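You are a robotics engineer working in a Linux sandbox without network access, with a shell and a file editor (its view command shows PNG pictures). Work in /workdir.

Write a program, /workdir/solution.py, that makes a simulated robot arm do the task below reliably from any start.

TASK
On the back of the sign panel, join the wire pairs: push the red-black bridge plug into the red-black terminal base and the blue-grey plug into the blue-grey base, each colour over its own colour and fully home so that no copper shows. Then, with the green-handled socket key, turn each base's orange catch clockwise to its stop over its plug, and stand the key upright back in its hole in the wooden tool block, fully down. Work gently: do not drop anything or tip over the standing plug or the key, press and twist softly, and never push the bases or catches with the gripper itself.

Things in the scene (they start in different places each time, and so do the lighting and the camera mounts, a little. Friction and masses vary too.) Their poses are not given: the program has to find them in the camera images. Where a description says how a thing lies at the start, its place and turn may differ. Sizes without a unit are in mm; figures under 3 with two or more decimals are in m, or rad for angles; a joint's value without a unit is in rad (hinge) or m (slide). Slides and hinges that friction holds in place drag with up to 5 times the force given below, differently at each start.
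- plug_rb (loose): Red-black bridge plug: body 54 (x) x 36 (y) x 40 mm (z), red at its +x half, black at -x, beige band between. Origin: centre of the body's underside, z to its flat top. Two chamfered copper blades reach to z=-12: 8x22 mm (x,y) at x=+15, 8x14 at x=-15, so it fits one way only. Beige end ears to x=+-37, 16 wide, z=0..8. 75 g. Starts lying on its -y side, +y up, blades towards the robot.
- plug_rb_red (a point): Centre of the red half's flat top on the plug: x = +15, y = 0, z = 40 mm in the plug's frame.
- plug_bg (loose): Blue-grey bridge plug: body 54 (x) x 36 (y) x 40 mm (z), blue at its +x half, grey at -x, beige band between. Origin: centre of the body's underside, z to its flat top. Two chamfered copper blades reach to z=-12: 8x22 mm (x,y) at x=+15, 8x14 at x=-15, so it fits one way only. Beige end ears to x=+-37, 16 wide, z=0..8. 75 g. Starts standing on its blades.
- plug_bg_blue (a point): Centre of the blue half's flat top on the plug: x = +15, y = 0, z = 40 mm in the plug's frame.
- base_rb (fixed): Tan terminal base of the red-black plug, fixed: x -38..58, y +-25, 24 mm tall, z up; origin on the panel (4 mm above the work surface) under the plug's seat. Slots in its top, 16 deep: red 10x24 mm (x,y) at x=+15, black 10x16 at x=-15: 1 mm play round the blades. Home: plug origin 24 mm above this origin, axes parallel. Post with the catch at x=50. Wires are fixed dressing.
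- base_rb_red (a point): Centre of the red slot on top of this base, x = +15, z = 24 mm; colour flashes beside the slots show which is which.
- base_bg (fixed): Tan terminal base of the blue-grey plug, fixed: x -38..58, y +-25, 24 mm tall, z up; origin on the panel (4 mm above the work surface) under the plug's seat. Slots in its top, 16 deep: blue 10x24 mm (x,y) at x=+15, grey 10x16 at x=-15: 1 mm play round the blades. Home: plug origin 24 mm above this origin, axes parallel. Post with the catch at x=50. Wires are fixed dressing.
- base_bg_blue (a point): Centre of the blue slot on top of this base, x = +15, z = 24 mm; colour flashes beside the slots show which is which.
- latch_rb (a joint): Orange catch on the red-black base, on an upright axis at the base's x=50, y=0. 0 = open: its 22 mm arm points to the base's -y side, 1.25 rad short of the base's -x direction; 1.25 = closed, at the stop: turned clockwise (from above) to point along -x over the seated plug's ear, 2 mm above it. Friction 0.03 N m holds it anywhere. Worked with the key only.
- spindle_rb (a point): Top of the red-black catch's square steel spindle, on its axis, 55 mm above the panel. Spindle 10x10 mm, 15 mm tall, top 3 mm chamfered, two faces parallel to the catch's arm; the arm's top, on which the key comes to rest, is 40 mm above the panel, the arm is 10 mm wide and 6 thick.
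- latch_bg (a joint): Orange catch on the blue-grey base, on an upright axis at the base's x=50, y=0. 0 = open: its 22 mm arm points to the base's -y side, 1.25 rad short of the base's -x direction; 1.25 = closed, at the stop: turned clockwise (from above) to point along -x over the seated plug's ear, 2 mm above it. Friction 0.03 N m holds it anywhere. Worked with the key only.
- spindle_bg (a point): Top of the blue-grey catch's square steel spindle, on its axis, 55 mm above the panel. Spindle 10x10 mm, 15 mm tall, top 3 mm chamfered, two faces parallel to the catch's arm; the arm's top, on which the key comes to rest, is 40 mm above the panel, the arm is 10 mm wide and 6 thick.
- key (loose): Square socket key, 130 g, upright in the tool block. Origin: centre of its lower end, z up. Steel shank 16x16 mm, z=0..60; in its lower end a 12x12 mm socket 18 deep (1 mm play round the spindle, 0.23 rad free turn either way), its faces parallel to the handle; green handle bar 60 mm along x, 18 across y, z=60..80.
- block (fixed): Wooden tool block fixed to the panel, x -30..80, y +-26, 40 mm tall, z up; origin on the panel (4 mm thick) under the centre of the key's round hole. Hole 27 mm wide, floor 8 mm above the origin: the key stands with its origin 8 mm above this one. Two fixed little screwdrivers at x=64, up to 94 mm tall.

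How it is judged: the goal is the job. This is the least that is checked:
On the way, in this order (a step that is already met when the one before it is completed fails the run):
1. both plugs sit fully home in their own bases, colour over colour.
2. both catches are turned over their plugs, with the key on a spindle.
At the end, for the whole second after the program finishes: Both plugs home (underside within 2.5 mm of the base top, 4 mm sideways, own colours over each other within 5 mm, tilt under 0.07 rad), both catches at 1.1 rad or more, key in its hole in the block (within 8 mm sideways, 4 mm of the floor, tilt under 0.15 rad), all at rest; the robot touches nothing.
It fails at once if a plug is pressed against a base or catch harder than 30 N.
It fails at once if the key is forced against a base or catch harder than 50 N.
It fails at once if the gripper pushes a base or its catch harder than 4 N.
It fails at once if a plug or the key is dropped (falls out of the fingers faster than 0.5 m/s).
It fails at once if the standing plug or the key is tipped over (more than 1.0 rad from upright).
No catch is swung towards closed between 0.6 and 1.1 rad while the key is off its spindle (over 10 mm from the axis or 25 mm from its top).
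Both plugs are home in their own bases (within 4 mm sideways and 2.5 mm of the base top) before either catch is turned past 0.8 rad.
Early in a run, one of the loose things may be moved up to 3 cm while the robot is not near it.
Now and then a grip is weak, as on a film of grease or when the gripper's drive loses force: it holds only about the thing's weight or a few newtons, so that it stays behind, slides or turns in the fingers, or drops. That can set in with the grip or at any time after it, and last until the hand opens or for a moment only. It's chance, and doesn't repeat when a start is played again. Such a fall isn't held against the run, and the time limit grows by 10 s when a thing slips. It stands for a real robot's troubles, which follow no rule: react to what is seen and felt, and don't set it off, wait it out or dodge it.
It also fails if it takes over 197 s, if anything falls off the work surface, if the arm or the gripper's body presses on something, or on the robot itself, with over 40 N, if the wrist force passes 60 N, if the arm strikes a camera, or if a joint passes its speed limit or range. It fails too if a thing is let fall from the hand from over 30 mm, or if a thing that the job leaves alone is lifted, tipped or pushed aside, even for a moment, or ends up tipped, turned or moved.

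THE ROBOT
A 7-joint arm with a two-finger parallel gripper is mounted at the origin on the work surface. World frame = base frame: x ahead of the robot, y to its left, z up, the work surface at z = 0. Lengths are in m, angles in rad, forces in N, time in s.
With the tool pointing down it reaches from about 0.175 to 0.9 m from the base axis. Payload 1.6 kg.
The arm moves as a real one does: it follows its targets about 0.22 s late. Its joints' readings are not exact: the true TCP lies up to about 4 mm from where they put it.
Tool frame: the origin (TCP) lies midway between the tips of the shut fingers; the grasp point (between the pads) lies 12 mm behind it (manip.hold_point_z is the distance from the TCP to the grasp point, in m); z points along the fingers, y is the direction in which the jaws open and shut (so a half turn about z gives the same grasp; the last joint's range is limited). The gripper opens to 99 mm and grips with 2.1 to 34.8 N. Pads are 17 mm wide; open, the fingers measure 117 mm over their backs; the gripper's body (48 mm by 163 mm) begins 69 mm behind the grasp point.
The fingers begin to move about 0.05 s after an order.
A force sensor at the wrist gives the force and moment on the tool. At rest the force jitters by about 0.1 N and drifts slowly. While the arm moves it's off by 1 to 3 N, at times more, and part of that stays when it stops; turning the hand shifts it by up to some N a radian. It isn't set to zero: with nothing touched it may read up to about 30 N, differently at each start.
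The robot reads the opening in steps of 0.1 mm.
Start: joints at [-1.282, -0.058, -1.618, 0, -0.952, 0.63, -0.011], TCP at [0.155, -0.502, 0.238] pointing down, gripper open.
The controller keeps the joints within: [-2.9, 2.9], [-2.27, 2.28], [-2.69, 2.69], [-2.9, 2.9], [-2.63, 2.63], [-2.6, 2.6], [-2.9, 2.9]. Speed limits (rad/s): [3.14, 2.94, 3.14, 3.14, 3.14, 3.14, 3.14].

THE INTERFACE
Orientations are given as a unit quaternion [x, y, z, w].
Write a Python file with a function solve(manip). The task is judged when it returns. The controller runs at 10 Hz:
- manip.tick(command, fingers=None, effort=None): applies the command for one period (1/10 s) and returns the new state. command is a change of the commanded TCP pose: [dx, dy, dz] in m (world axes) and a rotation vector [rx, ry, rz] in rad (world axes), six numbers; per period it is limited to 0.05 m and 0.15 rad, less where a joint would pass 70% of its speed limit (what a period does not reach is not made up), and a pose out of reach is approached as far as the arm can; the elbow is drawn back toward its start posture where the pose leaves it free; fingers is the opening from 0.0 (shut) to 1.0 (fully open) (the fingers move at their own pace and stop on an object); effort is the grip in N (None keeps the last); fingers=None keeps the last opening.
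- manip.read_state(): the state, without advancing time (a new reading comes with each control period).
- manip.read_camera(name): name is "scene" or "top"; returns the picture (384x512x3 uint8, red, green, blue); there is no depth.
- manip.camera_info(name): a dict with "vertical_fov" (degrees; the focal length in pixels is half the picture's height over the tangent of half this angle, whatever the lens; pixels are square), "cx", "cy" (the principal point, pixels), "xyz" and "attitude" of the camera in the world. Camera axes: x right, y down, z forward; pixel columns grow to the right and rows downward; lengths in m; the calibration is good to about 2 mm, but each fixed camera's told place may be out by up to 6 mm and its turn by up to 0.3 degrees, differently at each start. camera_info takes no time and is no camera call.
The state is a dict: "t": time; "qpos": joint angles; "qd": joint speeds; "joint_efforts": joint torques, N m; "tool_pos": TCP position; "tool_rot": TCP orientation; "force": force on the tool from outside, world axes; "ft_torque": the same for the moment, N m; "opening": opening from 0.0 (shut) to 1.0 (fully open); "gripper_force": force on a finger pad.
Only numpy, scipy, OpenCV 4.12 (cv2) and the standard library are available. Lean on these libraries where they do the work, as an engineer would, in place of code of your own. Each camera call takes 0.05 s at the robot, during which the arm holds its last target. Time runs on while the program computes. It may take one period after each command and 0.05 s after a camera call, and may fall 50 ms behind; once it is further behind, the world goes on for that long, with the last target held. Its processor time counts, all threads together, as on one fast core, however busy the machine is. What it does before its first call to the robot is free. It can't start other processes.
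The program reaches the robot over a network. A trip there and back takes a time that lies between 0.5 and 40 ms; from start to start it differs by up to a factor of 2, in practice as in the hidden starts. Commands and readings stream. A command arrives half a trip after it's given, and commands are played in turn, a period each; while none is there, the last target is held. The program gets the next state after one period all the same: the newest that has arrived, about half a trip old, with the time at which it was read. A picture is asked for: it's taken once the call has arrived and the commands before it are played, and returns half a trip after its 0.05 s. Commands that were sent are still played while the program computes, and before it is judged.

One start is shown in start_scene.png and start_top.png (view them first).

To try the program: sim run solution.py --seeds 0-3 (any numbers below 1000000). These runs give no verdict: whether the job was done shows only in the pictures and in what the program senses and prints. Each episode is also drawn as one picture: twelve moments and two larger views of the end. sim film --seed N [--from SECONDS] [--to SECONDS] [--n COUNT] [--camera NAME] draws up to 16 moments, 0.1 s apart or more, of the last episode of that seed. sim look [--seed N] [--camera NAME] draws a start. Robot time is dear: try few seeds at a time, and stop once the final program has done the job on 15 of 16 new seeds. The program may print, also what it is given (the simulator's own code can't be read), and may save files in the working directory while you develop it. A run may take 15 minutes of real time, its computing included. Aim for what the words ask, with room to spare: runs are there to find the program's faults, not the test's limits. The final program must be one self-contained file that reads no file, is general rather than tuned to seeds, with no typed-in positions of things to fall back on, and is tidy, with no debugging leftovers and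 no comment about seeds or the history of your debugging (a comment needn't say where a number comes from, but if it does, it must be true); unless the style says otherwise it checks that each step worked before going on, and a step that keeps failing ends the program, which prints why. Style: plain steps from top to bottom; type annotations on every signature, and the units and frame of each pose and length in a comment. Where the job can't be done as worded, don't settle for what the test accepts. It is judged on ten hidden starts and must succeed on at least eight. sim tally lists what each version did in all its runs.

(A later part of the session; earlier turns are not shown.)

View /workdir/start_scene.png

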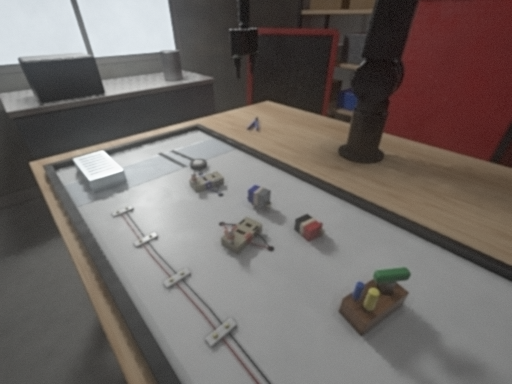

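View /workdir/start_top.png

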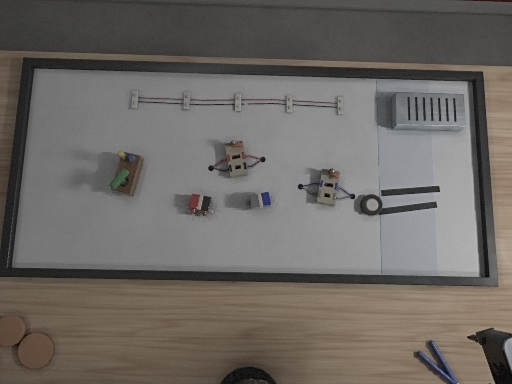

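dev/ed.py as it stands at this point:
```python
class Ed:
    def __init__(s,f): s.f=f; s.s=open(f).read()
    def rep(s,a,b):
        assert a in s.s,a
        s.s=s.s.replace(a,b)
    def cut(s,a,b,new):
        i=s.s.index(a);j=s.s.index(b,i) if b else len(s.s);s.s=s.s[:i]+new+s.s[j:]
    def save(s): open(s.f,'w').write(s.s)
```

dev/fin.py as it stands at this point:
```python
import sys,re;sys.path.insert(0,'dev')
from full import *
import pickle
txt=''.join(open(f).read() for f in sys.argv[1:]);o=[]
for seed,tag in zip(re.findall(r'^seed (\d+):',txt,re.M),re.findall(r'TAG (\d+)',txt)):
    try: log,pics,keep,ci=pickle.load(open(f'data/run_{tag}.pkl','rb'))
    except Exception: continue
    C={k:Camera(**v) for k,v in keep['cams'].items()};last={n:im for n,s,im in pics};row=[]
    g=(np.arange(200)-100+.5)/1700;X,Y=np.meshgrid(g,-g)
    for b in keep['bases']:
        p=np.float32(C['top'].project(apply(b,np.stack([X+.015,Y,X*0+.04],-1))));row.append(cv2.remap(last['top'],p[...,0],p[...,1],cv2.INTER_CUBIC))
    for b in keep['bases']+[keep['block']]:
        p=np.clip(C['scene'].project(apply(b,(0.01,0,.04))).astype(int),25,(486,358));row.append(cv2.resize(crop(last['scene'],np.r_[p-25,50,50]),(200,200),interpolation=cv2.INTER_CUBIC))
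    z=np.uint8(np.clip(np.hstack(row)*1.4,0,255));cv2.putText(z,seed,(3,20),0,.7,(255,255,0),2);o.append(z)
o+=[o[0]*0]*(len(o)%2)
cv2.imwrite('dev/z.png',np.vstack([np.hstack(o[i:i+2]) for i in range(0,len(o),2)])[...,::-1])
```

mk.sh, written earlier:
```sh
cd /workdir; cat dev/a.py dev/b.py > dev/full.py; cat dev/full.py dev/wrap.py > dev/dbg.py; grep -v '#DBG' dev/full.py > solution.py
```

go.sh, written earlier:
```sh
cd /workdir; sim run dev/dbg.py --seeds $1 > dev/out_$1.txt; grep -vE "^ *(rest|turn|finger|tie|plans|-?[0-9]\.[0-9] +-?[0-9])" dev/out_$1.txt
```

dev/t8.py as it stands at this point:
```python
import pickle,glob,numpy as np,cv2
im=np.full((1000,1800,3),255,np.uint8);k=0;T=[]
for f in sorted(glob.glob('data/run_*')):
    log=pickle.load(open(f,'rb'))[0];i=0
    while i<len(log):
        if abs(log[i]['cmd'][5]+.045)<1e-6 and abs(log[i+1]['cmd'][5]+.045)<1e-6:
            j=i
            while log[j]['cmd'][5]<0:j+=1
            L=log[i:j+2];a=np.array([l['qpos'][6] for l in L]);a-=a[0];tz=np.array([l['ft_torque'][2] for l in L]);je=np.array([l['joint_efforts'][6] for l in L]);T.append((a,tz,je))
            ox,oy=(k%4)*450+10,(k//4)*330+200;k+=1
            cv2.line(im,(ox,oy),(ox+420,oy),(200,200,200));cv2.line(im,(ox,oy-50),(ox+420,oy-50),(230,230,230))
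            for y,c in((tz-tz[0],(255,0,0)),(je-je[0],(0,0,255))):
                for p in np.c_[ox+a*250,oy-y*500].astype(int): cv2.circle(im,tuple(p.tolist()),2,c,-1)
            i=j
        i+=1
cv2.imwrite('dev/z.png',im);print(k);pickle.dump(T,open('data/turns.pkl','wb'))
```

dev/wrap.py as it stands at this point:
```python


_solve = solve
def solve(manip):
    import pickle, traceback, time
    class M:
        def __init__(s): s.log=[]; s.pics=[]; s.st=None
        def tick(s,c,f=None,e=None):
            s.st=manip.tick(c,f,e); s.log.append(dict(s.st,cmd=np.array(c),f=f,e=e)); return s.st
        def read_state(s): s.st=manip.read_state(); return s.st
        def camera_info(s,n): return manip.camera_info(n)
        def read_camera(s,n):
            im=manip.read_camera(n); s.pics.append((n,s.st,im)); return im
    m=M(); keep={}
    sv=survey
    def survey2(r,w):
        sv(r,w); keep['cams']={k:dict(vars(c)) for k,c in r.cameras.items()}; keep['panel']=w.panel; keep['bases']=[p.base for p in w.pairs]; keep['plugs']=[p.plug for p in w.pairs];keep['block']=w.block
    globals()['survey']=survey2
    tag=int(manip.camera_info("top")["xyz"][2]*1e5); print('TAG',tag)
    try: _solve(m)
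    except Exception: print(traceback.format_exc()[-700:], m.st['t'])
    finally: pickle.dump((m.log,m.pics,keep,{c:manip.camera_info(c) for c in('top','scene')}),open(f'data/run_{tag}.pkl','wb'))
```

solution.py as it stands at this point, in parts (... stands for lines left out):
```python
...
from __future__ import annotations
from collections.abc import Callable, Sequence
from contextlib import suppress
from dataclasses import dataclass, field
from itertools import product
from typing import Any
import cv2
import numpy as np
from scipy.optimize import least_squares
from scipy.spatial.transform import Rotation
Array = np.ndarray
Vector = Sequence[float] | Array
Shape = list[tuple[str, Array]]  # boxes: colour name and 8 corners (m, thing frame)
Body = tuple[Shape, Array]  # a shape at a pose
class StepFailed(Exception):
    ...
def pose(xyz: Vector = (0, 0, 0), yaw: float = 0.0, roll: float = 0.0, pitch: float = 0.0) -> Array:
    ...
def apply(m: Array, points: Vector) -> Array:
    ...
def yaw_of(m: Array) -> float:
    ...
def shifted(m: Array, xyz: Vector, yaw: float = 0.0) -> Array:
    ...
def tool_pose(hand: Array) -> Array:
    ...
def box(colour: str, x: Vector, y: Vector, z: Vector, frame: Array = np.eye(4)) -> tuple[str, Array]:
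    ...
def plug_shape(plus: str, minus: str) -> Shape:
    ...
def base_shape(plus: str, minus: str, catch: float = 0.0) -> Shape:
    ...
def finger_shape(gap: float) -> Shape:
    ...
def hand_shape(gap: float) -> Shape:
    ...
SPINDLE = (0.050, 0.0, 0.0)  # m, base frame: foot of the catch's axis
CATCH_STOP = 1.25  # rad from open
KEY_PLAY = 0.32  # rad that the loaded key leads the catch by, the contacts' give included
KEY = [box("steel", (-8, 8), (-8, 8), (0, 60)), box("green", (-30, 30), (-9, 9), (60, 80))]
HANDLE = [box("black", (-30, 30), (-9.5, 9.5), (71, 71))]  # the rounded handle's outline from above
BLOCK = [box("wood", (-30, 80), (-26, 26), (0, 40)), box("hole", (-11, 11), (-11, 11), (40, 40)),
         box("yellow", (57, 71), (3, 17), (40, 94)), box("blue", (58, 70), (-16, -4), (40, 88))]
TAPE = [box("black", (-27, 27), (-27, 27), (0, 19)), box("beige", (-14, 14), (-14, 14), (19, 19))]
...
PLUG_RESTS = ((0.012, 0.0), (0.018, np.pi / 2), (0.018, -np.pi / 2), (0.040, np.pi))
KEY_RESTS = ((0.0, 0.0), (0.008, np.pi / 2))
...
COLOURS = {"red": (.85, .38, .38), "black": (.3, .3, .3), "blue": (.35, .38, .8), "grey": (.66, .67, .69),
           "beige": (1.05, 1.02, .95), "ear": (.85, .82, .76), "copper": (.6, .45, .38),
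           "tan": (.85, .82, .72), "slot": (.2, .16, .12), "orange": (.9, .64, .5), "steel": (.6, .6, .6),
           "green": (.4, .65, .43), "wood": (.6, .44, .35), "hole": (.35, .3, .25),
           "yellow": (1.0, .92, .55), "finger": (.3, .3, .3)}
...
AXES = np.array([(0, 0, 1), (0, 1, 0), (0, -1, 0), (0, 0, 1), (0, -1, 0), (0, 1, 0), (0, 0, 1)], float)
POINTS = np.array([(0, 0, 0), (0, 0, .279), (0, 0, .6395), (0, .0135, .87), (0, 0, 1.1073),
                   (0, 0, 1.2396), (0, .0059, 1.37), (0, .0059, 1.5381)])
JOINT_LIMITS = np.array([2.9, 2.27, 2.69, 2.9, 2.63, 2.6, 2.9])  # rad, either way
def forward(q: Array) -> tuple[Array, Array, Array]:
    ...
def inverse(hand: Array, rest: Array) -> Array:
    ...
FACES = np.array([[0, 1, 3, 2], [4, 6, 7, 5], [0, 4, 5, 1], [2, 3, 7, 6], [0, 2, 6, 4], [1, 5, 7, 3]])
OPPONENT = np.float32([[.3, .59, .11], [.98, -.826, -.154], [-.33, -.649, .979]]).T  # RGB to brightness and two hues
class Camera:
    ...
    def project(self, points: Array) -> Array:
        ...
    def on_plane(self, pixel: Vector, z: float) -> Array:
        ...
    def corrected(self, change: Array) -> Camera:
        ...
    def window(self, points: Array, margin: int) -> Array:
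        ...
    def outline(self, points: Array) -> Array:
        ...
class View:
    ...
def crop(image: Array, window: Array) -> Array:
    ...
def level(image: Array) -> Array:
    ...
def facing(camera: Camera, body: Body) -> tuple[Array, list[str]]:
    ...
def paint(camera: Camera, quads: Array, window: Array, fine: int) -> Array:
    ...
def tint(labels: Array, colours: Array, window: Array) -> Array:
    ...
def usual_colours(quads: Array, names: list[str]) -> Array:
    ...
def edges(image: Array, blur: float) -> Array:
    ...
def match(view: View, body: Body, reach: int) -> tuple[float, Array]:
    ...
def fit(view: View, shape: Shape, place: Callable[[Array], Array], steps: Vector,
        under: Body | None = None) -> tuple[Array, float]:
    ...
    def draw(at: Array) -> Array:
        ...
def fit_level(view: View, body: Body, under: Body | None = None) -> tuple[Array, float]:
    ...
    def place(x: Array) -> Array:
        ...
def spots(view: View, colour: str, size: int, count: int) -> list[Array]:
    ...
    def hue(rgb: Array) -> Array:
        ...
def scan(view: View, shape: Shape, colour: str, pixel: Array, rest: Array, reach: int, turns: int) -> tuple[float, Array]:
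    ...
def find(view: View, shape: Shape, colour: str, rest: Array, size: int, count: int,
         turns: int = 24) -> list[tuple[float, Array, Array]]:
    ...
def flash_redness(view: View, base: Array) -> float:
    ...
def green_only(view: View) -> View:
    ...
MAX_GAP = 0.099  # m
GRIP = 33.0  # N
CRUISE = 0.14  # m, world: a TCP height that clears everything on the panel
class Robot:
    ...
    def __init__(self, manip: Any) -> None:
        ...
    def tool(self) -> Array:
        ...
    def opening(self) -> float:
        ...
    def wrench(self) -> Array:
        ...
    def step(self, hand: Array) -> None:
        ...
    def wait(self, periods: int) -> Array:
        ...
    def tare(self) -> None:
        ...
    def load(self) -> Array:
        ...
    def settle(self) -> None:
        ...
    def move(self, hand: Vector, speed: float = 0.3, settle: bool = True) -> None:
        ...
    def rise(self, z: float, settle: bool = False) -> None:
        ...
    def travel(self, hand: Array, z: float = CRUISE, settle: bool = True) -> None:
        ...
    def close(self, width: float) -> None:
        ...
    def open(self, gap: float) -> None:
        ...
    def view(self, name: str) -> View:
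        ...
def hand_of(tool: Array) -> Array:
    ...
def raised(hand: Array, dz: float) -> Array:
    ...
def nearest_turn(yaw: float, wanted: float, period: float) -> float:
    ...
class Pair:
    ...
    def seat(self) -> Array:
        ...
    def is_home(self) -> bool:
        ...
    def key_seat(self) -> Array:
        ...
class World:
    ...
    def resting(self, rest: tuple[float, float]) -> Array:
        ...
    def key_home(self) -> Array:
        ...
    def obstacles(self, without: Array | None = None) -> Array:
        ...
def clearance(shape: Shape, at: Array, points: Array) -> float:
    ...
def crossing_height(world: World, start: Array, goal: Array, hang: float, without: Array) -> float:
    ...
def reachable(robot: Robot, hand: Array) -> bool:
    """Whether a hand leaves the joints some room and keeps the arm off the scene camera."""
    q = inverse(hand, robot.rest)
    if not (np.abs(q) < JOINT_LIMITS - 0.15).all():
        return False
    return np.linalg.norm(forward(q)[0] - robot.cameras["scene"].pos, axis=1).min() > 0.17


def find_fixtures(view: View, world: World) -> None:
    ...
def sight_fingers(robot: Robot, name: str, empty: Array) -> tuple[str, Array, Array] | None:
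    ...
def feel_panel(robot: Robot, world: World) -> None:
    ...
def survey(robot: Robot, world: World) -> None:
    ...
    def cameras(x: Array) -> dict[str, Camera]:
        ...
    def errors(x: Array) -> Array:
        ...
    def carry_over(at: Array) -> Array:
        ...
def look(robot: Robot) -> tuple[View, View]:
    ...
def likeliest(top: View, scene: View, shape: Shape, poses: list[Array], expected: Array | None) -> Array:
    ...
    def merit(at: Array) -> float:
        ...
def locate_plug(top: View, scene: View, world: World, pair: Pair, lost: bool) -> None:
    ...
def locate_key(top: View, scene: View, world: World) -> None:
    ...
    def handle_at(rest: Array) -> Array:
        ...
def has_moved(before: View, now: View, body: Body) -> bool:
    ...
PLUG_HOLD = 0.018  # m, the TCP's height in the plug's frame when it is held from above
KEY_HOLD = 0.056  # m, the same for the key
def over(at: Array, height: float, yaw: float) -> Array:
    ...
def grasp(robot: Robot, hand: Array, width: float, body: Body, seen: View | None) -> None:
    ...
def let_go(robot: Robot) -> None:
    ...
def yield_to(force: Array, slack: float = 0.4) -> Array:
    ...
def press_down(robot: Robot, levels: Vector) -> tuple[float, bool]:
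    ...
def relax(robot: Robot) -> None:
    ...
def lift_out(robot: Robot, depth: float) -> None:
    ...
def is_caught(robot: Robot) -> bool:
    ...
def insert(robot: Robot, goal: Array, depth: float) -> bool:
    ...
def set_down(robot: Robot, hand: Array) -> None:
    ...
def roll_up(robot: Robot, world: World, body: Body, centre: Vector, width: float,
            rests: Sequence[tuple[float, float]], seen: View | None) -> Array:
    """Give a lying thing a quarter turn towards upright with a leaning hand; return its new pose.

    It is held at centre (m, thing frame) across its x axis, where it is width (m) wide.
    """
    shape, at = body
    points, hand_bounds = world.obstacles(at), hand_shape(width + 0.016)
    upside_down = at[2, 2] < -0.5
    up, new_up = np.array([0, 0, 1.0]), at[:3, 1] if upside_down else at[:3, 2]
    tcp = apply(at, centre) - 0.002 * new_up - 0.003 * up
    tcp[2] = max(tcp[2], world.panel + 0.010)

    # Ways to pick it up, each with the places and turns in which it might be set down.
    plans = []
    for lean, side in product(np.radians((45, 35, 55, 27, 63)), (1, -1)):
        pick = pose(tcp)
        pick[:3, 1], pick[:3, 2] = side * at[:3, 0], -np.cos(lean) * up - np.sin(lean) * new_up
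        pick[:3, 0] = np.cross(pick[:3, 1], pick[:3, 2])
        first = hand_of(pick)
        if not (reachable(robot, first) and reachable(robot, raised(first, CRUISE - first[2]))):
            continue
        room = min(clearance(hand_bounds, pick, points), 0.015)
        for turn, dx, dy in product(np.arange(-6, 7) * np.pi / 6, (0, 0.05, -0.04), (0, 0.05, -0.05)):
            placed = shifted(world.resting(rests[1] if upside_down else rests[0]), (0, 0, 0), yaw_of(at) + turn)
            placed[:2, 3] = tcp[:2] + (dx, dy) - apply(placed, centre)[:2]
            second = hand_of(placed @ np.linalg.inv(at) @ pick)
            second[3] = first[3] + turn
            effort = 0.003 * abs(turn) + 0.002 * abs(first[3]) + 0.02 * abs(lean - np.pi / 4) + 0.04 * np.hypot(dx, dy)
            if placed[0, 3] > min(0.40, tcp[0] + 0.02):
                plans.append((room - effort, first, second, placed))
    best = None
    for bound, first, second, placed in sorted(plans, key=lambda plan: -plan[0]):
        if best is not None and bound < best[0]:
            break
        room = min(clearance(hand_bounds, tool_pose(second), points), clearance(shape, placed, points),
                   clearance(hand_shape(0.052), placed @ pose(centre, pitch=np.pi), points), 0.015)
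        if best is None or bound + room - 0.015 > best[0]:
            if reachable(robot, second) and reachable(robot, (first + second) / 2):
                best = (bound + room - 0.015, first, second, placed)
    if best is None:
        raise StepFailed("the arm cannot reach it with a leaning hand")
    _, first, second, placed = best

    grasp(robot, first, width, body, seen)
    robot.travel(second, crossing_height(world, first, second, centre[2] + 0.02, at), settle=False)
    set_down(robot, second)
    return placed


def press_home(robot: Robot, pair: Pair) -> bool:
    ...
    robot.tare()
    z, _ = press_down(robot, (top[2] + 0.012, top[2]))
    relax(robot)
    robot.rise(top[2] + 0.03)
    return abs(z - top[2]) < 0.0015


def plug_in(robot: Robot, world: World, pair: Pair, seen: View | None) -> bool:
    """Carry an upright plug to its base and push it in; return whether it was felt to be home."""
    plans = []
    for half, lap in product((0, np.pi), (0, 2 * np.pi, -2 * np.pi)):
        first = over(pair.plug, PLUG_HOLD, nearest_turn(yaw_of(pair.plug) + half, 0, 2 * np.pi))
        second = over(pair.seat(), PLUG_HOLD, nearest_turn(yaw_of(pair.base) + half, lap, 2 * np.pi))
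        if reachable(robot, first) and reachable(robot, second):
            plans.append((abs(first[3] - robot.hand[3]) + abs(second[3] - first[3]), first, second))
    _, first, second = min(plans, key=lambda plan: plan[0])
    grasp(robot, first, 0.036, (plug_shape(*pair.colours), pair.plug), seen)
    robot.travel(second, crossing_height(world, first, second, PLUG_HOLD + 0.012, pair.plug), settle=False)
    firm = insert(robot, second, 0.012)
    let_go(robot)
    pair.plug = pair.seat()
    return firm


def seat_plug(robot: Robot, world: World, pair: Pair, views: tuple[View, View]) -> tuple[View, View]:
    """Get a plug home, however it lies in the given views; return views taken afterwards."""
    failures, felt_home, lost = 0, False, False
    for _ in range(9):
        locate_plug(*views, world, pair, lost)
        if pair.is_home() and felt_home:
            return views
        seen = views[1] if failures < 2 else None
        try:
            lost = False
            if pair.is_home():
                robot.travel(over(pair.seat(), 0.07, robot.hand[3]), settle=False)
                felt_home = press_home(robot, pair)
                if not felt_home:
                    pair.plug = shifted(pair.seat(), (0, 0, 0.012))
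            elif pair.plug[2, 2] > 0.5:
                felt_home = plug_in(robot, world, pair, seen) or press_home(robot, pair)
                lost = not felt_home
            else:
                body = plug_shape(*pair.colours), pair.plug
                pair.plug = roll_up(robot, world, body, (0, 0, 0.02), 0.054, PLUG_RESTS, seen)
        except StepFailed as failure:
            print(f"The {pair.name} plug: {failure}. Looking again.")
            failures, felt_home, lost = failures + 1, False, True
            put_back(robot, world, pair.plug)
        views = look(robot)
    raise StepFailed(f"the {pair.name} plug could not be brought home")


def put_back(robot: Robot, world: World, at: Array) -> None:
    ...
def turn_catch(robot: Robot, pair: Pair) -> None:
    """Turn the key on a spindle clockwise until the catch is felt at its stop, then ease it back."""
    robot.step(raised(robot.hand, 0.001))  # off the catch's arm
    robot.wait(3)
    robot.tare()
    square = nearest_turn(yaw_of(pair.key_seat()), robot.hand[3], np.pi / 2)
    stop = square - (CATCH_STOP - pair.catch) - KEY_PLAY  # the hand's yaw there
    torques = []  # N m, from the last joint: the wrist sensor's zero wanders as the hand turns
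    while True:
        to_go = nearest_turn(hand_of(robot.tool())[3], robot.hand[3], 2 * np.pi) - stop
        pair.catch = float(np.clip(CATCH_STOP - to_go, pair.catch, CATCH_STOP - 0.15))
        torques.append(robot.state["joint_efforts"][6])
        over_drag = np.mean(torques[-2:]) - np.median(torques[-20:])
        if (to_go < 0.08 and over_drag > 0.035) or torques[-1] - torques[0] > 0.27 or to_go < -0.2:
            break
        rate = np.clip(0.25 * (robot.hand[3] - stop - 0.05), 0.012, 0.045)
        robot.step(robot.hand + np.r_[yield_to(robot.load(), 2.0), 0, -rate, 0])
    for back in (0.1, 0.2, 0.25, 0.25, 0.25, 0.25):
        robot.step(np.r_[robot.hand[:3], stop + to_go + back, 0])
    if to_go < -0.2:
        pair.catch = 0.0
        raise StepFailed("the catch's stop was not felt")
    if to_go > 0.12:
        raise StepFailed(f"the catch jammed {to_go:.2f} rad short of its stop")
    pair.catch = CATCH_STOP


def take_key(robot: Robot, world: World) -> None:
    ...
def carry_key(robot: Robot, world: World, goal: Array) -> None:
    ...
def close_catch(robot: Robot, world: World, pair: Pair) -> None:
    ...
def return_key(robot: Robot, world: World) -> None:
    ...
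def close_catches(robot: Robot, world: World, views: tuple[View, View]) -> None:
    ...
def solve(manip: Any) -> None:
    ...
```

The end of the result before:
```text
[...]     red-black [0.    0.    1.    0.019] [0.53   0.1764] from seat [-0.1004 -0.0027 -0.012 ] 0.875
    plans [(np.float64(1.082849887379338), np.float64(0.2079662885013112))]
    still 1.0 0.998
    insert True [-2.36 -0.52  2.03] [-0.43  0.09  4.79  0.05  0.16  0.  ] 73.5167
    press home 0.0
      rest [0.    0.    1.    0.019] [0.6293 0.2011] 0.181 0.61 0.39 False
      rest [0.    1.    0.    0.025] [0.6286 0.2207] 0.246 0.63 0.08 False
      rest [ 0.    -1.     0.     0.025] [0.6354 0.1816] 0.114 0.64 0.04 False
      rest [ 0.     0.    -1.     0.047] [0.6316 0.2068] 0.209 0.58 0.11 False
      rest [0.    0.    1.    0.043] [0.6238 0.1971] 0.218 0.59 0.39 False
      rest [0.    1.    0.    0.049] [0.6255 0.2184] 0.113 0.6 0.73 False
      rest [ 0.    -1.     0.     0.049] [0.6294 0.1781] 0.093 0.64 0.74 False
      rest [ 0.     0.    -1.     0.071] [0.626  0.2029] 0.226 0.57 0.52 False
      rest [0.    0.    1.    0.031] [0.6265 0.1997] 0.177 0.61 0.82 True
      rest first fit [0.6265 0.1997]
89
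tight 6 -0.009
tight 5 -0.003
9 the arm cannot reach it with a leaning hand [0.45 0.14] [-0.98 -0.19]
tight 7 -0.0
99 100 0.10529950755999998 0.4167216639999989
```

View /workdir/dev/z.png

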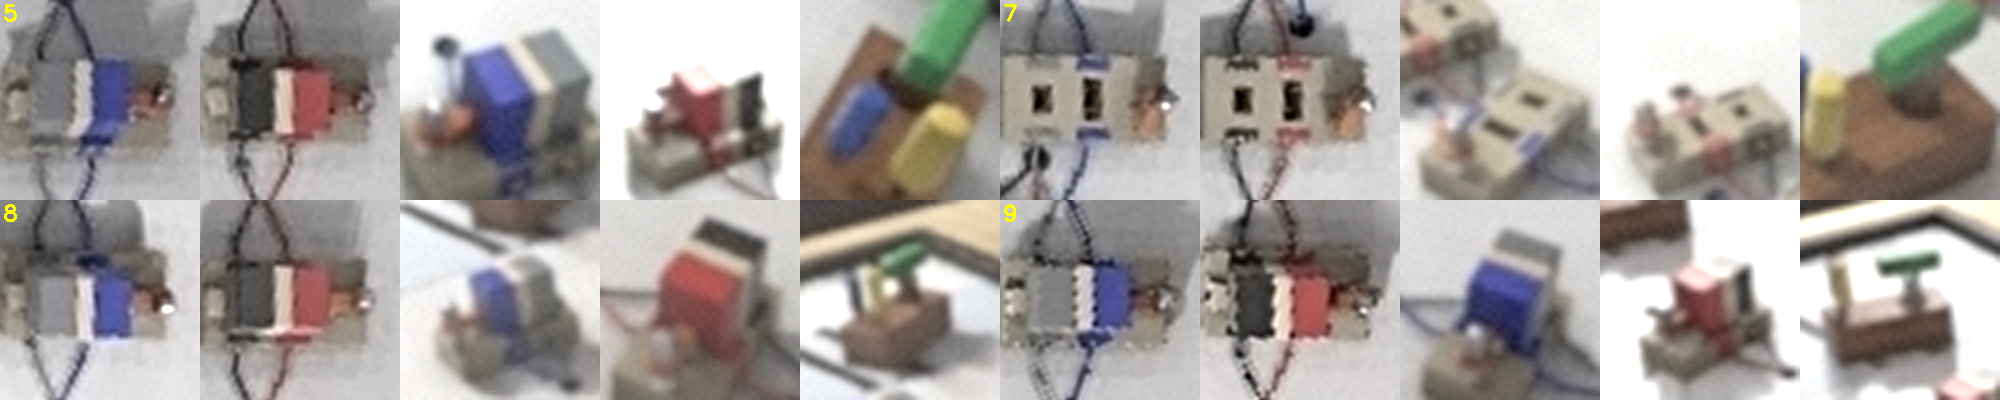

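```bash
cd /workdir; python3 - <<'E'
import sys;sys.path.insert(0,'dev')
from ed import Ed
e=Ed('dev/b.py')
e.rep('''        over_drag = np.mean(torques[-2:]) - np.median(torques[-20:])
''','''        over_free = torques[-1] - np.median(torques[:7])  # the key turns freely at first
        over_drag = np.mean(torques[-2:]) - np.median(torques[-13:])
''')
e.rep("torques[-1] - torques[0] > 0.27","over_free > 0.23")
e.rep("round(np.median(torques[-20:]) - torques[0], 3), 'peak', round(torques[-1] - torques[0], 3)","round(np.median(torques[-13:]) - np.median(torques[:7]), 3), 'peak', round(over_free, 3)")
e.rep("apply(at, centre) - 0.002 * new_up - 0.003 * up","apply(at, centre) - 0.003 * up")
e.rep("JOINT_LIMITS - 0.15","JOINT_LIMITS - 0.1")
e.cut("def plug_in","    grasp(robot, first, 0.036",'''def plan_carry(robot: Robot, start: Array, goal: Array) -> tuple[Array, Array] | None:
    """The hands that take an upright plug from one pose to another with the least turning, if any do."""
    plans = []
    for half, first_lap, second_lap in product((0, np.pi), (-2, 2), (-2, 2)):
        first = over(start, PLUG_HOLD, nearest_turn(yaw_of(start) + half, first_lap, 2 * np.pi))
        second = over(goal, PLUG_HOLD, nearest_turn(yaw_of(goal) + half, second_lap, 2 * np.pi))
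        if reachable(robot, first) and reachable(robot, second):
            plans.append((first, second))
    return min(plans, key=lambda p: abs(p[0][3] - robot.hand[3]) + abs(p[1][3] - p[0][3]), default=None)


def turn_plug(robot: Robot, world: World, pair: Pair, seen: View | None) -> None:
    """Turn a standing plug where it is, so that the wrist's range will do for the way to its base."""
    points = world.obstacles(pair.plug)
    turned = [shifted(pair.plug, (0, 0, 0), turn) for turn in (1.0, -1.0, 1.5, -1.5, 2.0, -2.0)]
    turned = [at for at in turned if plan_carry(robot, pair.plug, at) and plan_carry(robot, at, pair.seat())]
    if not turned:
        raise StepFailed("the arm cannot reach it from above")
    at = max(turned, key=lambda at: min(clearance(hand_shape(0.052), tool_pose(over(at, PLUG_HOLD, yaw_of(at))), points),
                                        clearance(plug_shape(*pair.colours), at, points), 0.01))
    first, second = plan_carry(robot, pair.plug, at)
    grasp(robot, first, 0.036, (plug_shape(*pair.colours), pair.plug), seen)
    robot.travel(second, crossing_height(world, first, second, PLUG_HOLD + 0.012, pair.plug), settle=False)
    set_down(robot, second)
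    pair.plug = at


def plug_in(robot: Robot, world: World, pair: Pair, seen: View | None) -> bool:
    """Carry an upright plug to its base and push it in; return whether it was felt to be home."""
    first, second = plan_carry(robot, pair.plug, pair.seat())
''')
e.rep('''            elif pair.plug[2, 2] > 0.5:
                felt_home = plug_in(robot, world, pair, seen) or press_home(robot, pair)
                lost = not felt_home
            else:
                body = plug_shape(*pair.colours), pair.plug
                pair.plug = roll_up(robot, world, body, (0, 0, 0.02), 0.054, PLUG_RESTS, seen)
''','''            elif pair.plug[2, 2] < 0.5:
                body = plug_shape(*pair.colours), pair.plug
                pair.plug = roll_up(robot, world, body, (0, 0, 0.02), 0.054, PLUG_RESTS, seen)
            elif plan_carry(robot, pair.plug, pair.seat()) is None:
                turn_plug(robot, world, pair, seen)
            else:
                felt_home = plug_in(robot, world, pair, seen) or press_home(robot, pair)
                lost = not felt_home
''')
e.save()
E
sh dev/mk.sh; cat > dev/t10.py <<'E'
import sys,glob;sys.path.insert(0,'.')
from solution import *
import pickle
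np.set_printoptions(precision=1,suppress=True,linewidth=170,sign=' ',floatmode='fixed')
Z=np.zeros((384,512),np.uint8);sh=plug_shape('red','black')
for f in sorted(glob.glob('data/run_*')):
    log,pics,keep,ci=pickle.load(open(f,'rb'));C={k:Camera(**v) for k,v in keep['cams'].items()}
    rel=[l for l,m in zip(log,log[1:]) if l['gripper_force']>10 and m['f']>.6 and l['f']<.5 and abs(l['opening']*99-54)<2]
    if not rel: continue
    l=rel[-1];T=pose(l['tool_pos']);T[:3,:3]=Rotation.from_quat(l['tool_rot']).as_matrix()
    pick=[a for a in log if a['t']<l['t'] and a['gripper_force']==0][-1];P=pose(pick['tool_pos']);P[:3,:3]=Rotation.from_quat(pick['tool_rot']).as_matrix()
    out=[]
    for rest,sel in((0,lambda n:[p[2] for p in pics if p[0]==n and p[1]['t']>l['t']][0]),(1,lambda n:[p[2] for p in pics if p[0]==n and p[1]['t']<l['t'] and p[1]['tool_pos'][0]<.3][-1])):
        V={n:View(C[n],level(sel(n)),Z) for n in C};r=pose((0,0,keep['panel']+PLUG_RESTS[rest][0]),roll=PLUG_RESTS[rest][1])
        a0=find(V['top'],sh,'red',r,6,2)[0][2];a1,q1=fit_level(V['top'],(sh,a0))
        a2,q2=max((fit_level(V['top'],(sh,shifted(a1,(x,y,0)))) for x,y in((0,0),(.004,0),(-.004,0),(0,.004),(0,-.004))),key=lambda r:r[1])
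        a3,q3=fit_level(V['scene'],(sh,a2))
        if rest==0: out+=[np.array([apply(np.linalg.inv(a),T[:3,3])[0] for a in(a1,a2,a3)])*1e3,np.array([((a3-a2)[:2,3]*1e3)]),round(q2,2),round(q3,2)];true_z=T[2,3]-r[2,3]
        else: out+=[np.array([apply(np.linalg.inv(a),P[:3,3])[2]-true_z for a in(a1,a2,a3)])*1e3,np.array([((a3-a2)[:2,3]*1e3)]),round(q2,2),round(q3,2)]
    print(f[9:15],*out)
E
python3 dev/t10.py
```

```bash
cd /workdir; sh dev/go.sh 7,10,11,12 | grep -vE "calib|from seat|still|TAG|printed|drawn"; python3 dev/fin.py dev/out_7,10,11,12.txt
```

View /workdir/dev/z.png

```text
122085 [ 0.6  0.6  0.6] [[ 2.1  0.7]] 0.89 0.75 [-0.8 -0.6 -2.9] [[ 2.0  0.9]] 0.76 0.79
123232 [ 0.5  0.5  1.1] [[ 0.0 -0.5]] 0.89 0.79 [-1.1 -1.1 -0.5] [[-0.6  1.2]] 0.84 0.78
123466 [-1.2 -0.9 -0.4] [[-0.1 -0.6]] 0.81 0.81 [-1.1 -1.1 -2.2] [[ 0.4 -1.3]] 0.82 0.83
123893 [ 1.4  1.4  0.2] [[ 1.8  0.4]] 0.79 0.8 [ 2.9  2.9  1.4] [[ 2.2  0.7]] 0.76 0.81
124256 [-1.7 -1.7 -1.5] [[-0.5 -0.1]] 0.81 0.65 [-2.5 -2.6 -4.1] [[ 1.8  0.8]] 0.83 0.71
124363 [-1.6 -1.6 -3.2] [[ 1.2  2.3]] 0.9 0.67 [-1.0 -0.9 -0.9] [[ 0.0  0.9]] 0.75 0.8
124660 [ 0.9  0.9 -1.4] [[ 2.5  1.0]] 0.77 0.7 [-0.1 -0.4 -3.0] [[ 2.7 -0.7]] 0.7 0.83
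124813 [ 0.1  0.1 -1.0] [[ 2.1  0.4]] 0.8 0.81 [-1.2 -1.3 -1.6] [[ 0.3  1.6]] 0.72 0.8
124944 [-3.0 -3.0 -4.0] [[ 2.2  3.0]] 0.81 0.77 [-1.4 -0.1 -1.7] [[ 1.5  4.6]] 0.67 0.83
```

```text
seed 7: ran (150.62 s, 9.54 s of it while the program computed)
  peaks (forces smoothed over 0.04 s; joint_speed as a share of its limit): {'wrist_N': 7.6, 'joint_speed': 0.49}
    set down True -0.0 [-0.82  0.14  5.41  0.04  0.18  0.  ] 26.8917
    insert True [ 0.14 -0.09 11.79] [-2.27  0.06  7.31  0.01  0.4   0.  ] 45.9833
    insert True [-3.34 -0.89  0.04] [-0.97  0.52  5.32  0.03  0.21 -0.01] 50.6833
    roll 0.0098 [ 0.468  0.175  0.022  0.071 -0.611] [ 0.47   0.173  0.039 -0.453  0.96 ] 54.1833
    set down True 0.0012 [ 0.56 -0.3   3.84 -0.33 -0.57  0.03] 68.8333
    insert True [-2.18  0.46 -0.17] [-1.53  0.32  6.75  0.02  0.35 -0.01] 88.9167
    key [ 0.0013  0.0009 -0.    ] 3.012
    insert True [ 0.31 -0.07  0.04] [-1.15 -0.08  6.38 -0.05  0.3   0.01] 109.5083
    stop -0.026 drag 0.135 peak 0.173
    insert True [-0.18 -0.96  0.04] [-1.28  0.06  7.18  0.03  0.3  -0.  ] 126.6083
    stop 0.01 drag 0.045 peak 0.099
    insert True [ 0.14 -0.07  0.03] [-1.61 -0.44  7.59 -0.15  0.32  0.01] 145.7083
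    key [ 0.0002 -0.0003 -0.    ] 2.872
    Done: both plugs are home, both catches are closed and the key is in its block.
seed 10: ran (132.78 s, 7.87 s of it while the program computed)
  peaks (forces smoothed over 0.04 s; joint_speed as a share of its limit): {'wrist_N': 7.11, 'joint_speed': 0.54}
    insert True [ 0.11 -0.12  0.08] [-1.22  0.53  6.09  0.19  0.29  0.02] 32.325
    roll 0.0141 [ 0.514  0.001  0.022  0.468 -0.785] [0.517 0.003 0.039 0.468 0.785] 35.625
    set down True 0.0012 [ 1.48  0.29  4.08  0.24 -0.77 -0.03] 49.5417
    insert True [-0.82  0.04 -0.1 ] [-0.57 -0.77  5.81 -0.13  0.2   0.  ] 69.5917
    key [ 0.0012 -0.0002 -0.    ] 2.67
    insert True [-0.21 -0.98  0.01] [-0.98 -0.32  6.31 -0.12  0.27 -0.01] 90.5167
    stop -0.039 drag 0.117 peak 0.172
    insert True [ 0.21 -0.25  0.  ] [-0.98  0.61  7.05  0.12  0.27  0.  ] 108.1167
    stop -0.05 drag 0.113 peak 0.159
    insert True [ 0.16 -0.   -0.01] [-1.17 -1.17  7.48 -0.2   0.3   0.  ] 127.7167
    key [ 0.0002 -0.0013 -0.    ] 2.874
    Done: both plugs are home, both catches are closed and the key is in its block.
seed 11: ran (150.38 s, 9.2 s of it while the program computed)
  peaks (forces smoothed over 0.04 s; joint_speed as a share of its limit): {'wrist_N': 7.25, 'joint_speed': 0.53}
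    insert False [-0.06 -0.12 -5.83] [-0.08 -0.61  1.76 -0.09  0.02 -0.01] 34.85
    caught [np.float64(0.003), np.float64(-0.003)]
    press home 0.0002
    roll -0.0002 [ 0.453 -0.057  0.022  0.526 -0.785] [ 0.416 -0.056  0.039  0.526  0.785] 46.95
    set down True 0.0015 [ 1.09  0.44  3.43  0.22 -0.59 -0.02] 61.3833
    insert True [-0.81 -0.16  0.04] [-0.88  1.04  6.19  0.09  0.23 -0.  ] 81.35
    key [ 0.0004  0.0008 -0.    ] 0.922
    insert False [-0.39 -0.18 -5.44] [ 0.25 -0.14  4.73 -0.07 -0.08 -0.  ] 105.0167
    caught [np.float64(0.0045000000000000005), np.float64(-0.003)]
    stop -0.05 drag 0.124 peak 0.199
    insert True [ 0.15 -0.14 -0.15] [-1.16  0.27  7.6   0.04  0.24  0.  ] 125.4167
    stop -0.002 drag 0.057 peak 0.117
    insert True [ 0.15 -0.01 -0.2 ] [-0.9  -1.29  5.97 -0.24  0.21 -0.  ] 145.3167
    key [ 0.0005 -0.0011 -0.    ] 0.48
    Done: both plugs are home, both catches are closed and the key is in its block.
seed 12: ran (152.29 s, 8.23 s of it while the program computed)
  peaks (forces smoothed over 0.04 s; joint_speed as a share of its limit): {'wrist_N': 7.23, 'joint_speed': 0.49}
    insert False [-0.03  0.18 -5.71] [-0.38 -0.94  3.09 -0.18  0.08  0.01] 32.575
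    caught [np.float64(0.003), np.float64(-0.002)]
    press home 0.0002
    roll -0.0052 [ 0.462 -0.006  0.022 -0.309 -0.785] [ 0.464 -0.058  0.039 -0.833  0.785] 44.275
    set down True 0.0017 [ 0.79 -0.68  3.79 -0.45 -0.54  0.  ] 58.4
    insert False [-0.11 -0.1  -5.84] [-0.21 -0.52  2.09 -0.04  0.   -0.  ] 78.7333
    caught [np.float64(0.0025), np.float64(-0.003)]
    press home 0.0001
    key [-0.0003  0.0003 -0.    ] 0.092
    insert True [ 0.48 -1.05  0.07] [-1.11 -0.22  6.68 -0.08  0.23 -0.01] 109.4833
    stop -0.026 drag 0.082 peak 0.14
    insert True [-0.07 -0.94  0.03] [-1.13  0.31  5.73  0.05  0.28 -0.  ] 126.8833
    stop -0.062 drag 0.108 peak 0.163
    insert True [0.24 0.02 0.01] [-0.71 -1.17  6.73 -0.27  0.25  0.01] 147.1833
    key [ 0.0003 -0.0011 -0.    ] 0.18
    Done: both plugs are home, both catches are closed and the key is in its block.
4 run
```

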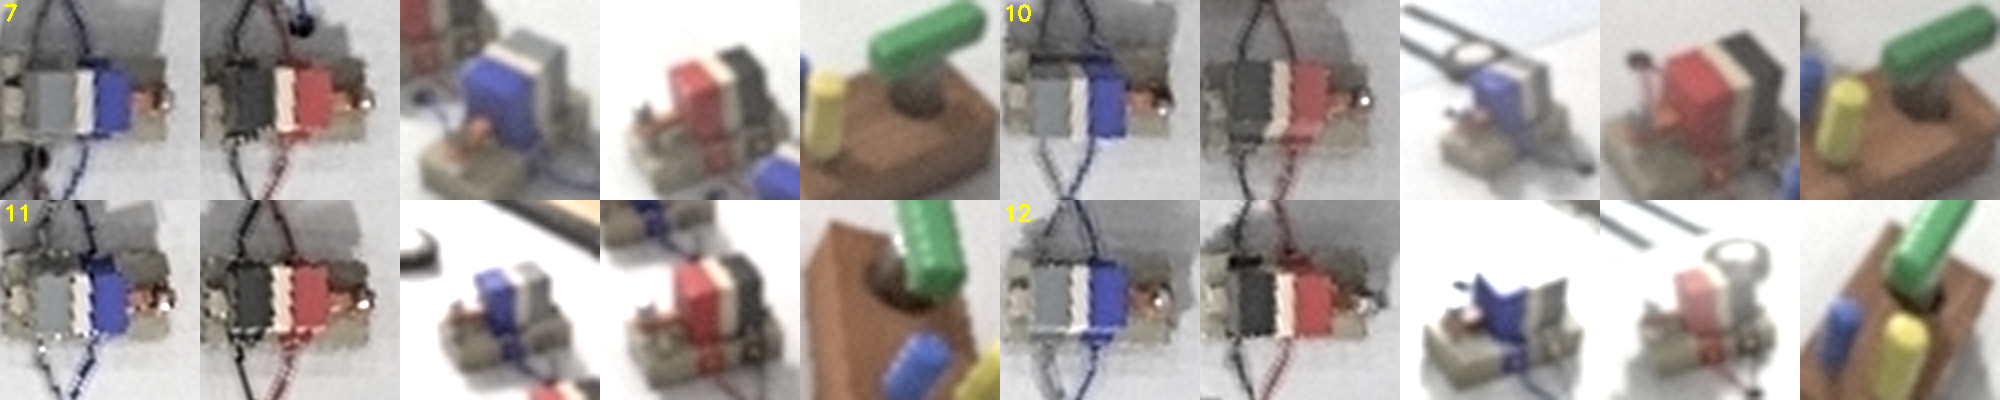

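```bash
cd /workdir; python3 - <<'E'
import sys;sys.path.insert(0,'dev')
from ed import Ed
e=Ed('dev/b.py')
e.rep("over_drag > 0.035","over_drag > 0.03");e.rep("stop - 0.05), 0.012, 0.045)","stop - 0.03), 0.009, 0.045)")
e.save()
E
sh dev/mk.sh; python3 - <<'E'
import glob,pickle,sys,numpy as np
sys.path.insert(0,'.')
from solution import *
for f in sorted(glob.glob('data/run_*')):
    log,pics,keep,ci=pickle.load(open(f,'rb'));c=Camera(**keep['cams']['top']);T=[p for p in pics if p[0]=='top'];Z=np.zeros((384,512),np.uint8)
    L=[T[0]]+[p for p in T if p[1]['t']>12 and p[1]['tool_pos'][0]<.3][:2]
    print(f[9:15],[[(spots(View(c,level(p[2]),Z),k,6,1)[0]-spots(View(c,level(T[0][2]),Z),k,6,1)[0]).tolist() for p in L[1:n]] for k,n in(('blue',2),('red',3),('green',3))])
E
python3 - <<'E'
s=open('dev/dbg.py').read()
for nm,w in(('key',18),('plug',36)):
    t=s.replace("            s.st=manip.tick(c,f,e);",f"""            held=abs(s.st['opening']*99-{w})<2 and s.st['gripper_force']>10
            s.run=getattr(s,'run',0)+(np.hypot(c[0],c[1]) if held else 0)
            if s.run>0.09 and not hasattr(s,'n'): s.n=3; print('INJECT',s.st['t'],s.st['tool_pos'])
            if getattr(s,'n',0)>0: s.n-=1; f=({w}+8)/99
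            s.st=manip.tick(c,f,e);""")
    open(f'dev/drop_{nm}.py','w').write(t)
E
(sim run dev/drop_key.py --seeds 10 > dev/out_dk.txt &  sim run dev/drop_plug.py --seeds 1 > dev/out_dp.txt; wait); cat dev/out_dk.txt dev/out_dp.txt | grep -vE "^ *(turn|finger|tie|plans|still|calib)" | cut -c1-160 | grep -A45 -E "INJECT|^seed"|grep -v "^ *rest"; sim tally
```

```text
122085 [[[0, 0]], [[-4, -2], [-4, -2]], [[0, 1], [2, -5]]]
122532 [[[-1, -8]], [[0, 1], [0, 1]], [[0, 1], [0, 1]]]
123232 [[[0, 0]], [[5, -6], [5, -6]], [[1, 3], [1, 3]]]
123421 [[[0, 0]], [[-3, -9], [-3, -9]], [[0, -4], [0, -2]]]
123466 [[[0, 0]], [[4, 6], [4, 6]], [[0, -1], [0, -1]]]
123893 [[[1, 1]], [[-1, -7], [-1, -7]], [[2, 3], [0, 0]]]
124256 [[[0, 0]], [[7, 3], [7, 3]], [[0, -2], [1, -3]]]
124363 [[[0, 0]], [[-6, 4], [-6, 3]], [[0, 0], [0, 1]]]
124660 [[[0, 0]], [[-7, 5], [-7, 5]], [[0, 0], [-1, -2]]]
124813 [[[0, 0]], [[-1, 8], [-1, 9]], [[5, -2], [-2, 1]]]
124944 [[[-10, -4]], [[0, 0], [0, 0]], [[1, -1], [0, 0]]]
125105 [[[-4, 5]], [[0, 0], [0, 0]], [[-1, 1], [-2, 3]]]
125246 [[[0, 0]], [[8, -2], [8, -1]], [[-2, -1], [-2, -1]]]
seed 10: ran (137.71 s, 12.07 s of it while the program computed)
  peaks (forces smoothed over 0.04 s; joint_speed as a share of its limit): {'wrist_N': 25.63, 'joint_speed': 0.54}
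  printed:
    TAG 125105
     -0.4  1.3  0.6 -0.1  1.2 -0.6  0.   1.1]
    red-black [0.    1.    0.    0.025] [ 0.4963 -0.0078] from seat [-0.0468 -0.2249 -0.006 ] 2.274
    blue-grey [0.    0.    1.    0.019] [0.4404 0.1643] from seat [-0.0468  0.4138 -0.012 ] -1.842
    insert True [ 0.07 -0.17  0.07] [-1.43  0.48  6.15  0.2   0.29  0.01] 31.45
    blue-grey [0.    0.    1.    0.031] [ 0.5837 -0.2255] from seat [-0.001   0.0011 -0.    ] -0.003
    red-black [0.    1.    0.    0.025] [ 0.4963 -0.0078] from seat [-0.0468 -0.2249 -0.006 ] 2.277
    roll 0.0141 [ 0.514  0.001  0.022  0.469 -0.785] [0.517 0.003 0.039 0.469 0.785] 34.75
    set down True 0.0012 [ 1.32  0.32  4.23  0.23 -0.7  -0.02] 48.8917
    red-black [0.    0.    1.    0.019] [0.5126 0.001 ] from seat [-0.033  -0.2125 -0.012 ] 2.29
    insert True [-0.9  -0.03 -0.09] [-1.6  -1.25  7.58 -0.14  0.29  0.01] 68.6333
--
    INJECT 81.3333 [0.58960457 0.28796578 0.18060052]
    The key: it slipped in the fingers. Looking again.
    key [ 0.0921 -0.1225 -0.    ] 0.536
    key [ 0.03    0.3929 -0.    ] 0.536
    key [ 0.0201 -0.0094 -0.    ] 0.536
    roll -0.0133 [ 0.69   0.196  0.017 -0.866  0.611] [ 0.692  0.196  0.077 -0.342 -0.96 ] 84.1333
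    The key: the hand met something on its way. Looking again.
    key [ 0.0923 -0.1225 -0.    ] 0.529
    key [ 0.0302  0.393  -0.    ] 0.534
    key [ 0.0203 -0.0094 -0.    ] 0.534
    roll -0.0135 [ 0.69   0.196  0.017 -0.894  0.611] [ 0.692  0.196  0.077 -0.37  -0.96 ] 91.5833
    The key: the hand met something on its way. Looking again.
    key [ 0.0923 -0.1225 -0.    ] 0.528
    key [ 0.0304  0.393  -0.    ] 0.531
    key [ 0.0206 -0.0094 -0.    ] 0.531
    roll -0.0135 [ 0.69   0.196  0.017 -0.87   0.611] [ 0.692  0.195  0.077 -0.347 -0.96 ] 98.975
    The key: the hand met something on its way. Looking again.
    key [ 0.0919 -0.1227 -0.    ] 0.532
    key [ 0.0298  0.3927 -0.    ] 0.537
    key [ 0.02   -0.0097 -0.    ] 0.537
    roll -0.0133 [ 0.69   0.196  0.017 -0.872  0.611] [ 0.692  0.196  0.077 -0.348 -0.96 ] 106.4333
    The key: the hand met something on its way. Looking again.
    key [ 0.0922 -0.1226 -0.    ] 0.533
    key [ 0.0299  0.3928 -0.    ] 0.535
    key [ 0.0201 -0.0096 -0.    ] 0.535
    roll -0.013 [ 0.69   0.196  0.017 -0.906  0.611] [ 0.692  0.196  0.077 -0.382 -0.96 ] 113.9833
    The key: the hand met something on its way. Looking again.
    key [ 0.0917 -0.123  -0.    ] 0.538
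    key [ 0.0296  0.3924 -0.    ] 0.541
    key [ 0.0198 -0.0099 -0.    ] 0.541
--
seed 10 drawn, picture: /workdir/pics/film_50_10.png
1 run
seed 1: ran (151.38 s, 8.88 s of it while the program computed)
  peaks (forces smoothed over 0.04 s; joint_speed as a share of its limit): {'wrist_N': 10.38, 'joint_speed': 0.53}
  printed:
    TAG 124256
      0.  -0.8 -0.1 -0.6  1.5 -1.3 -2.6  0.2  0.7  2.4  1.4 -1.2  0.4  0.5]
    red-black [0.    1.    0.    0.025] [ 0.4443 -0.2469] from seat [-0.2599 -0.1119 -0.006 ] 1.012
    blue-grey [0.    0.    1.    0.019] [0.459 0.184] from seat [-0.1628  0.078  -0.012 ] 1.39
    INJECT 22.375 [0.48998867 0.16601987 0.11627326]
    The blue-grey plug: it slipped in the fingers. Looking again.
    blue-grey [0.    0.    1.    0.019] [0.5028 0.1422] from seat [-0.1163  0.0392 -0.012 ] 1.033
    insert True [ 0.17 -0.19  0.24] [-1.45 -0.39  6.03 -0.16  0.36  0.  ] 38.2833
    blue-grey [0.    0.    1.    0.031] [0.6166 0.0953] from seat [0.0005 0.0003 0.    ] 0.019
    red-black [0.    1.    0.    0.025] [ 0.4444 -0.2468] from seat [-0.2598 -0.1119 -0.006 ] 1.012
    roll 0.0094 [ 0.464 -0.252  0.022 -0.238 -0.785] [ 0.467 -0.252  0.039 -0.238  0.785] 41.8833
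    set down True 0.0031 [ 0.76 -0.57  5.43 -0.25 -0.84 -0.11] 57.325
    red-black [0.    0.    1.    0.019] [ 0.463  -0.2503] from seat [-0.2433 -0.121  -0.012 ] 1.007
    insert True [ 0.14 -0.1   0.07] [-1.36  1.35  5.75  0.17  0.26 -0.  ] 75.8083
    red-black [0.    0.    1.    0.031] [ 0.6547 -0.0585] from seat [-0.0008  0.0006  0.    ] -0.015
--
seed 1 drawn, picture: /workdir/pics/film_49_1.png
1 run
versions 1-2: 9 runs
version 3, dev/probe.py: 16 runs, on seeds 8-23; peak wrist force 0 N, highest fall 0 mm, largest shift of a thing to be left alone 0 mm
version 4, dev/probe3.py: 2 runs, on seeds 0-1; peak wrist force 63 N, highest fall 0 mm, largest shift of a thing to be left alone 0 mm
version 5, dev/probe3.py: 2 runs, on seeds 0-1; peak wrist force 12 N, highest fall 0 mm, largest shift of a thing to be left alone 0 mm
version 6, dev/dbg.py: 1 runs, on seeds 0; peak wrist force 34 N, highest fall 0 mm, largest shift of a thing to be left alone 0 mm
version 7, dev/dbg.py: 1 runs, on seeds 0; peak wrist force 11 N, highest fall 0 mm, largest shift of a thing to be left alone 0 mm
version 8, dev/dbg.py: 1 runs, on seeds 0; peak wrist force 11 N, highest fall 4 mm, largest shift of a thing to be left alone 0 mm
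version 9, dev/dbg.py: 4 runs, on seeds 1-4; peak wrist force 10 N, highest fall 0 mm, largest shift of a thing to be left alone 0 mm
version 10, dev/dbg.py: 4 runs, on seeds 2-3,5-6; peak wrist force 7 N, highest fall 0 mm, largest shift of a thing to be left alone 0 mm
version 11, dev/dbg.py: 4 runs, on seeds 5,7-9; peak wrist force 8 N, highest fall 0 mm, largest shift of a thing to be left alone 0 mm
version 12, dev/dbg.py: 4 runs, on seeds 7,10-12; peak wrist force 8 N, highest fall 0 mm, largest shift of a thing to be left alone 0 mm
version 13, dev/drop_key.py: 1 runs, on seeds 10; peak wrist force 26 N, highest fall 84 mm, largest shift of a thing to be left alone 0 mm
version 14, dev/drop_plug.py: 1 runs, on seeds 1; peak wrist force 10 N, highest fall 53 mm, largest shift of a thing to be left alone 0 mm
The program as it stands hasn't run.
```

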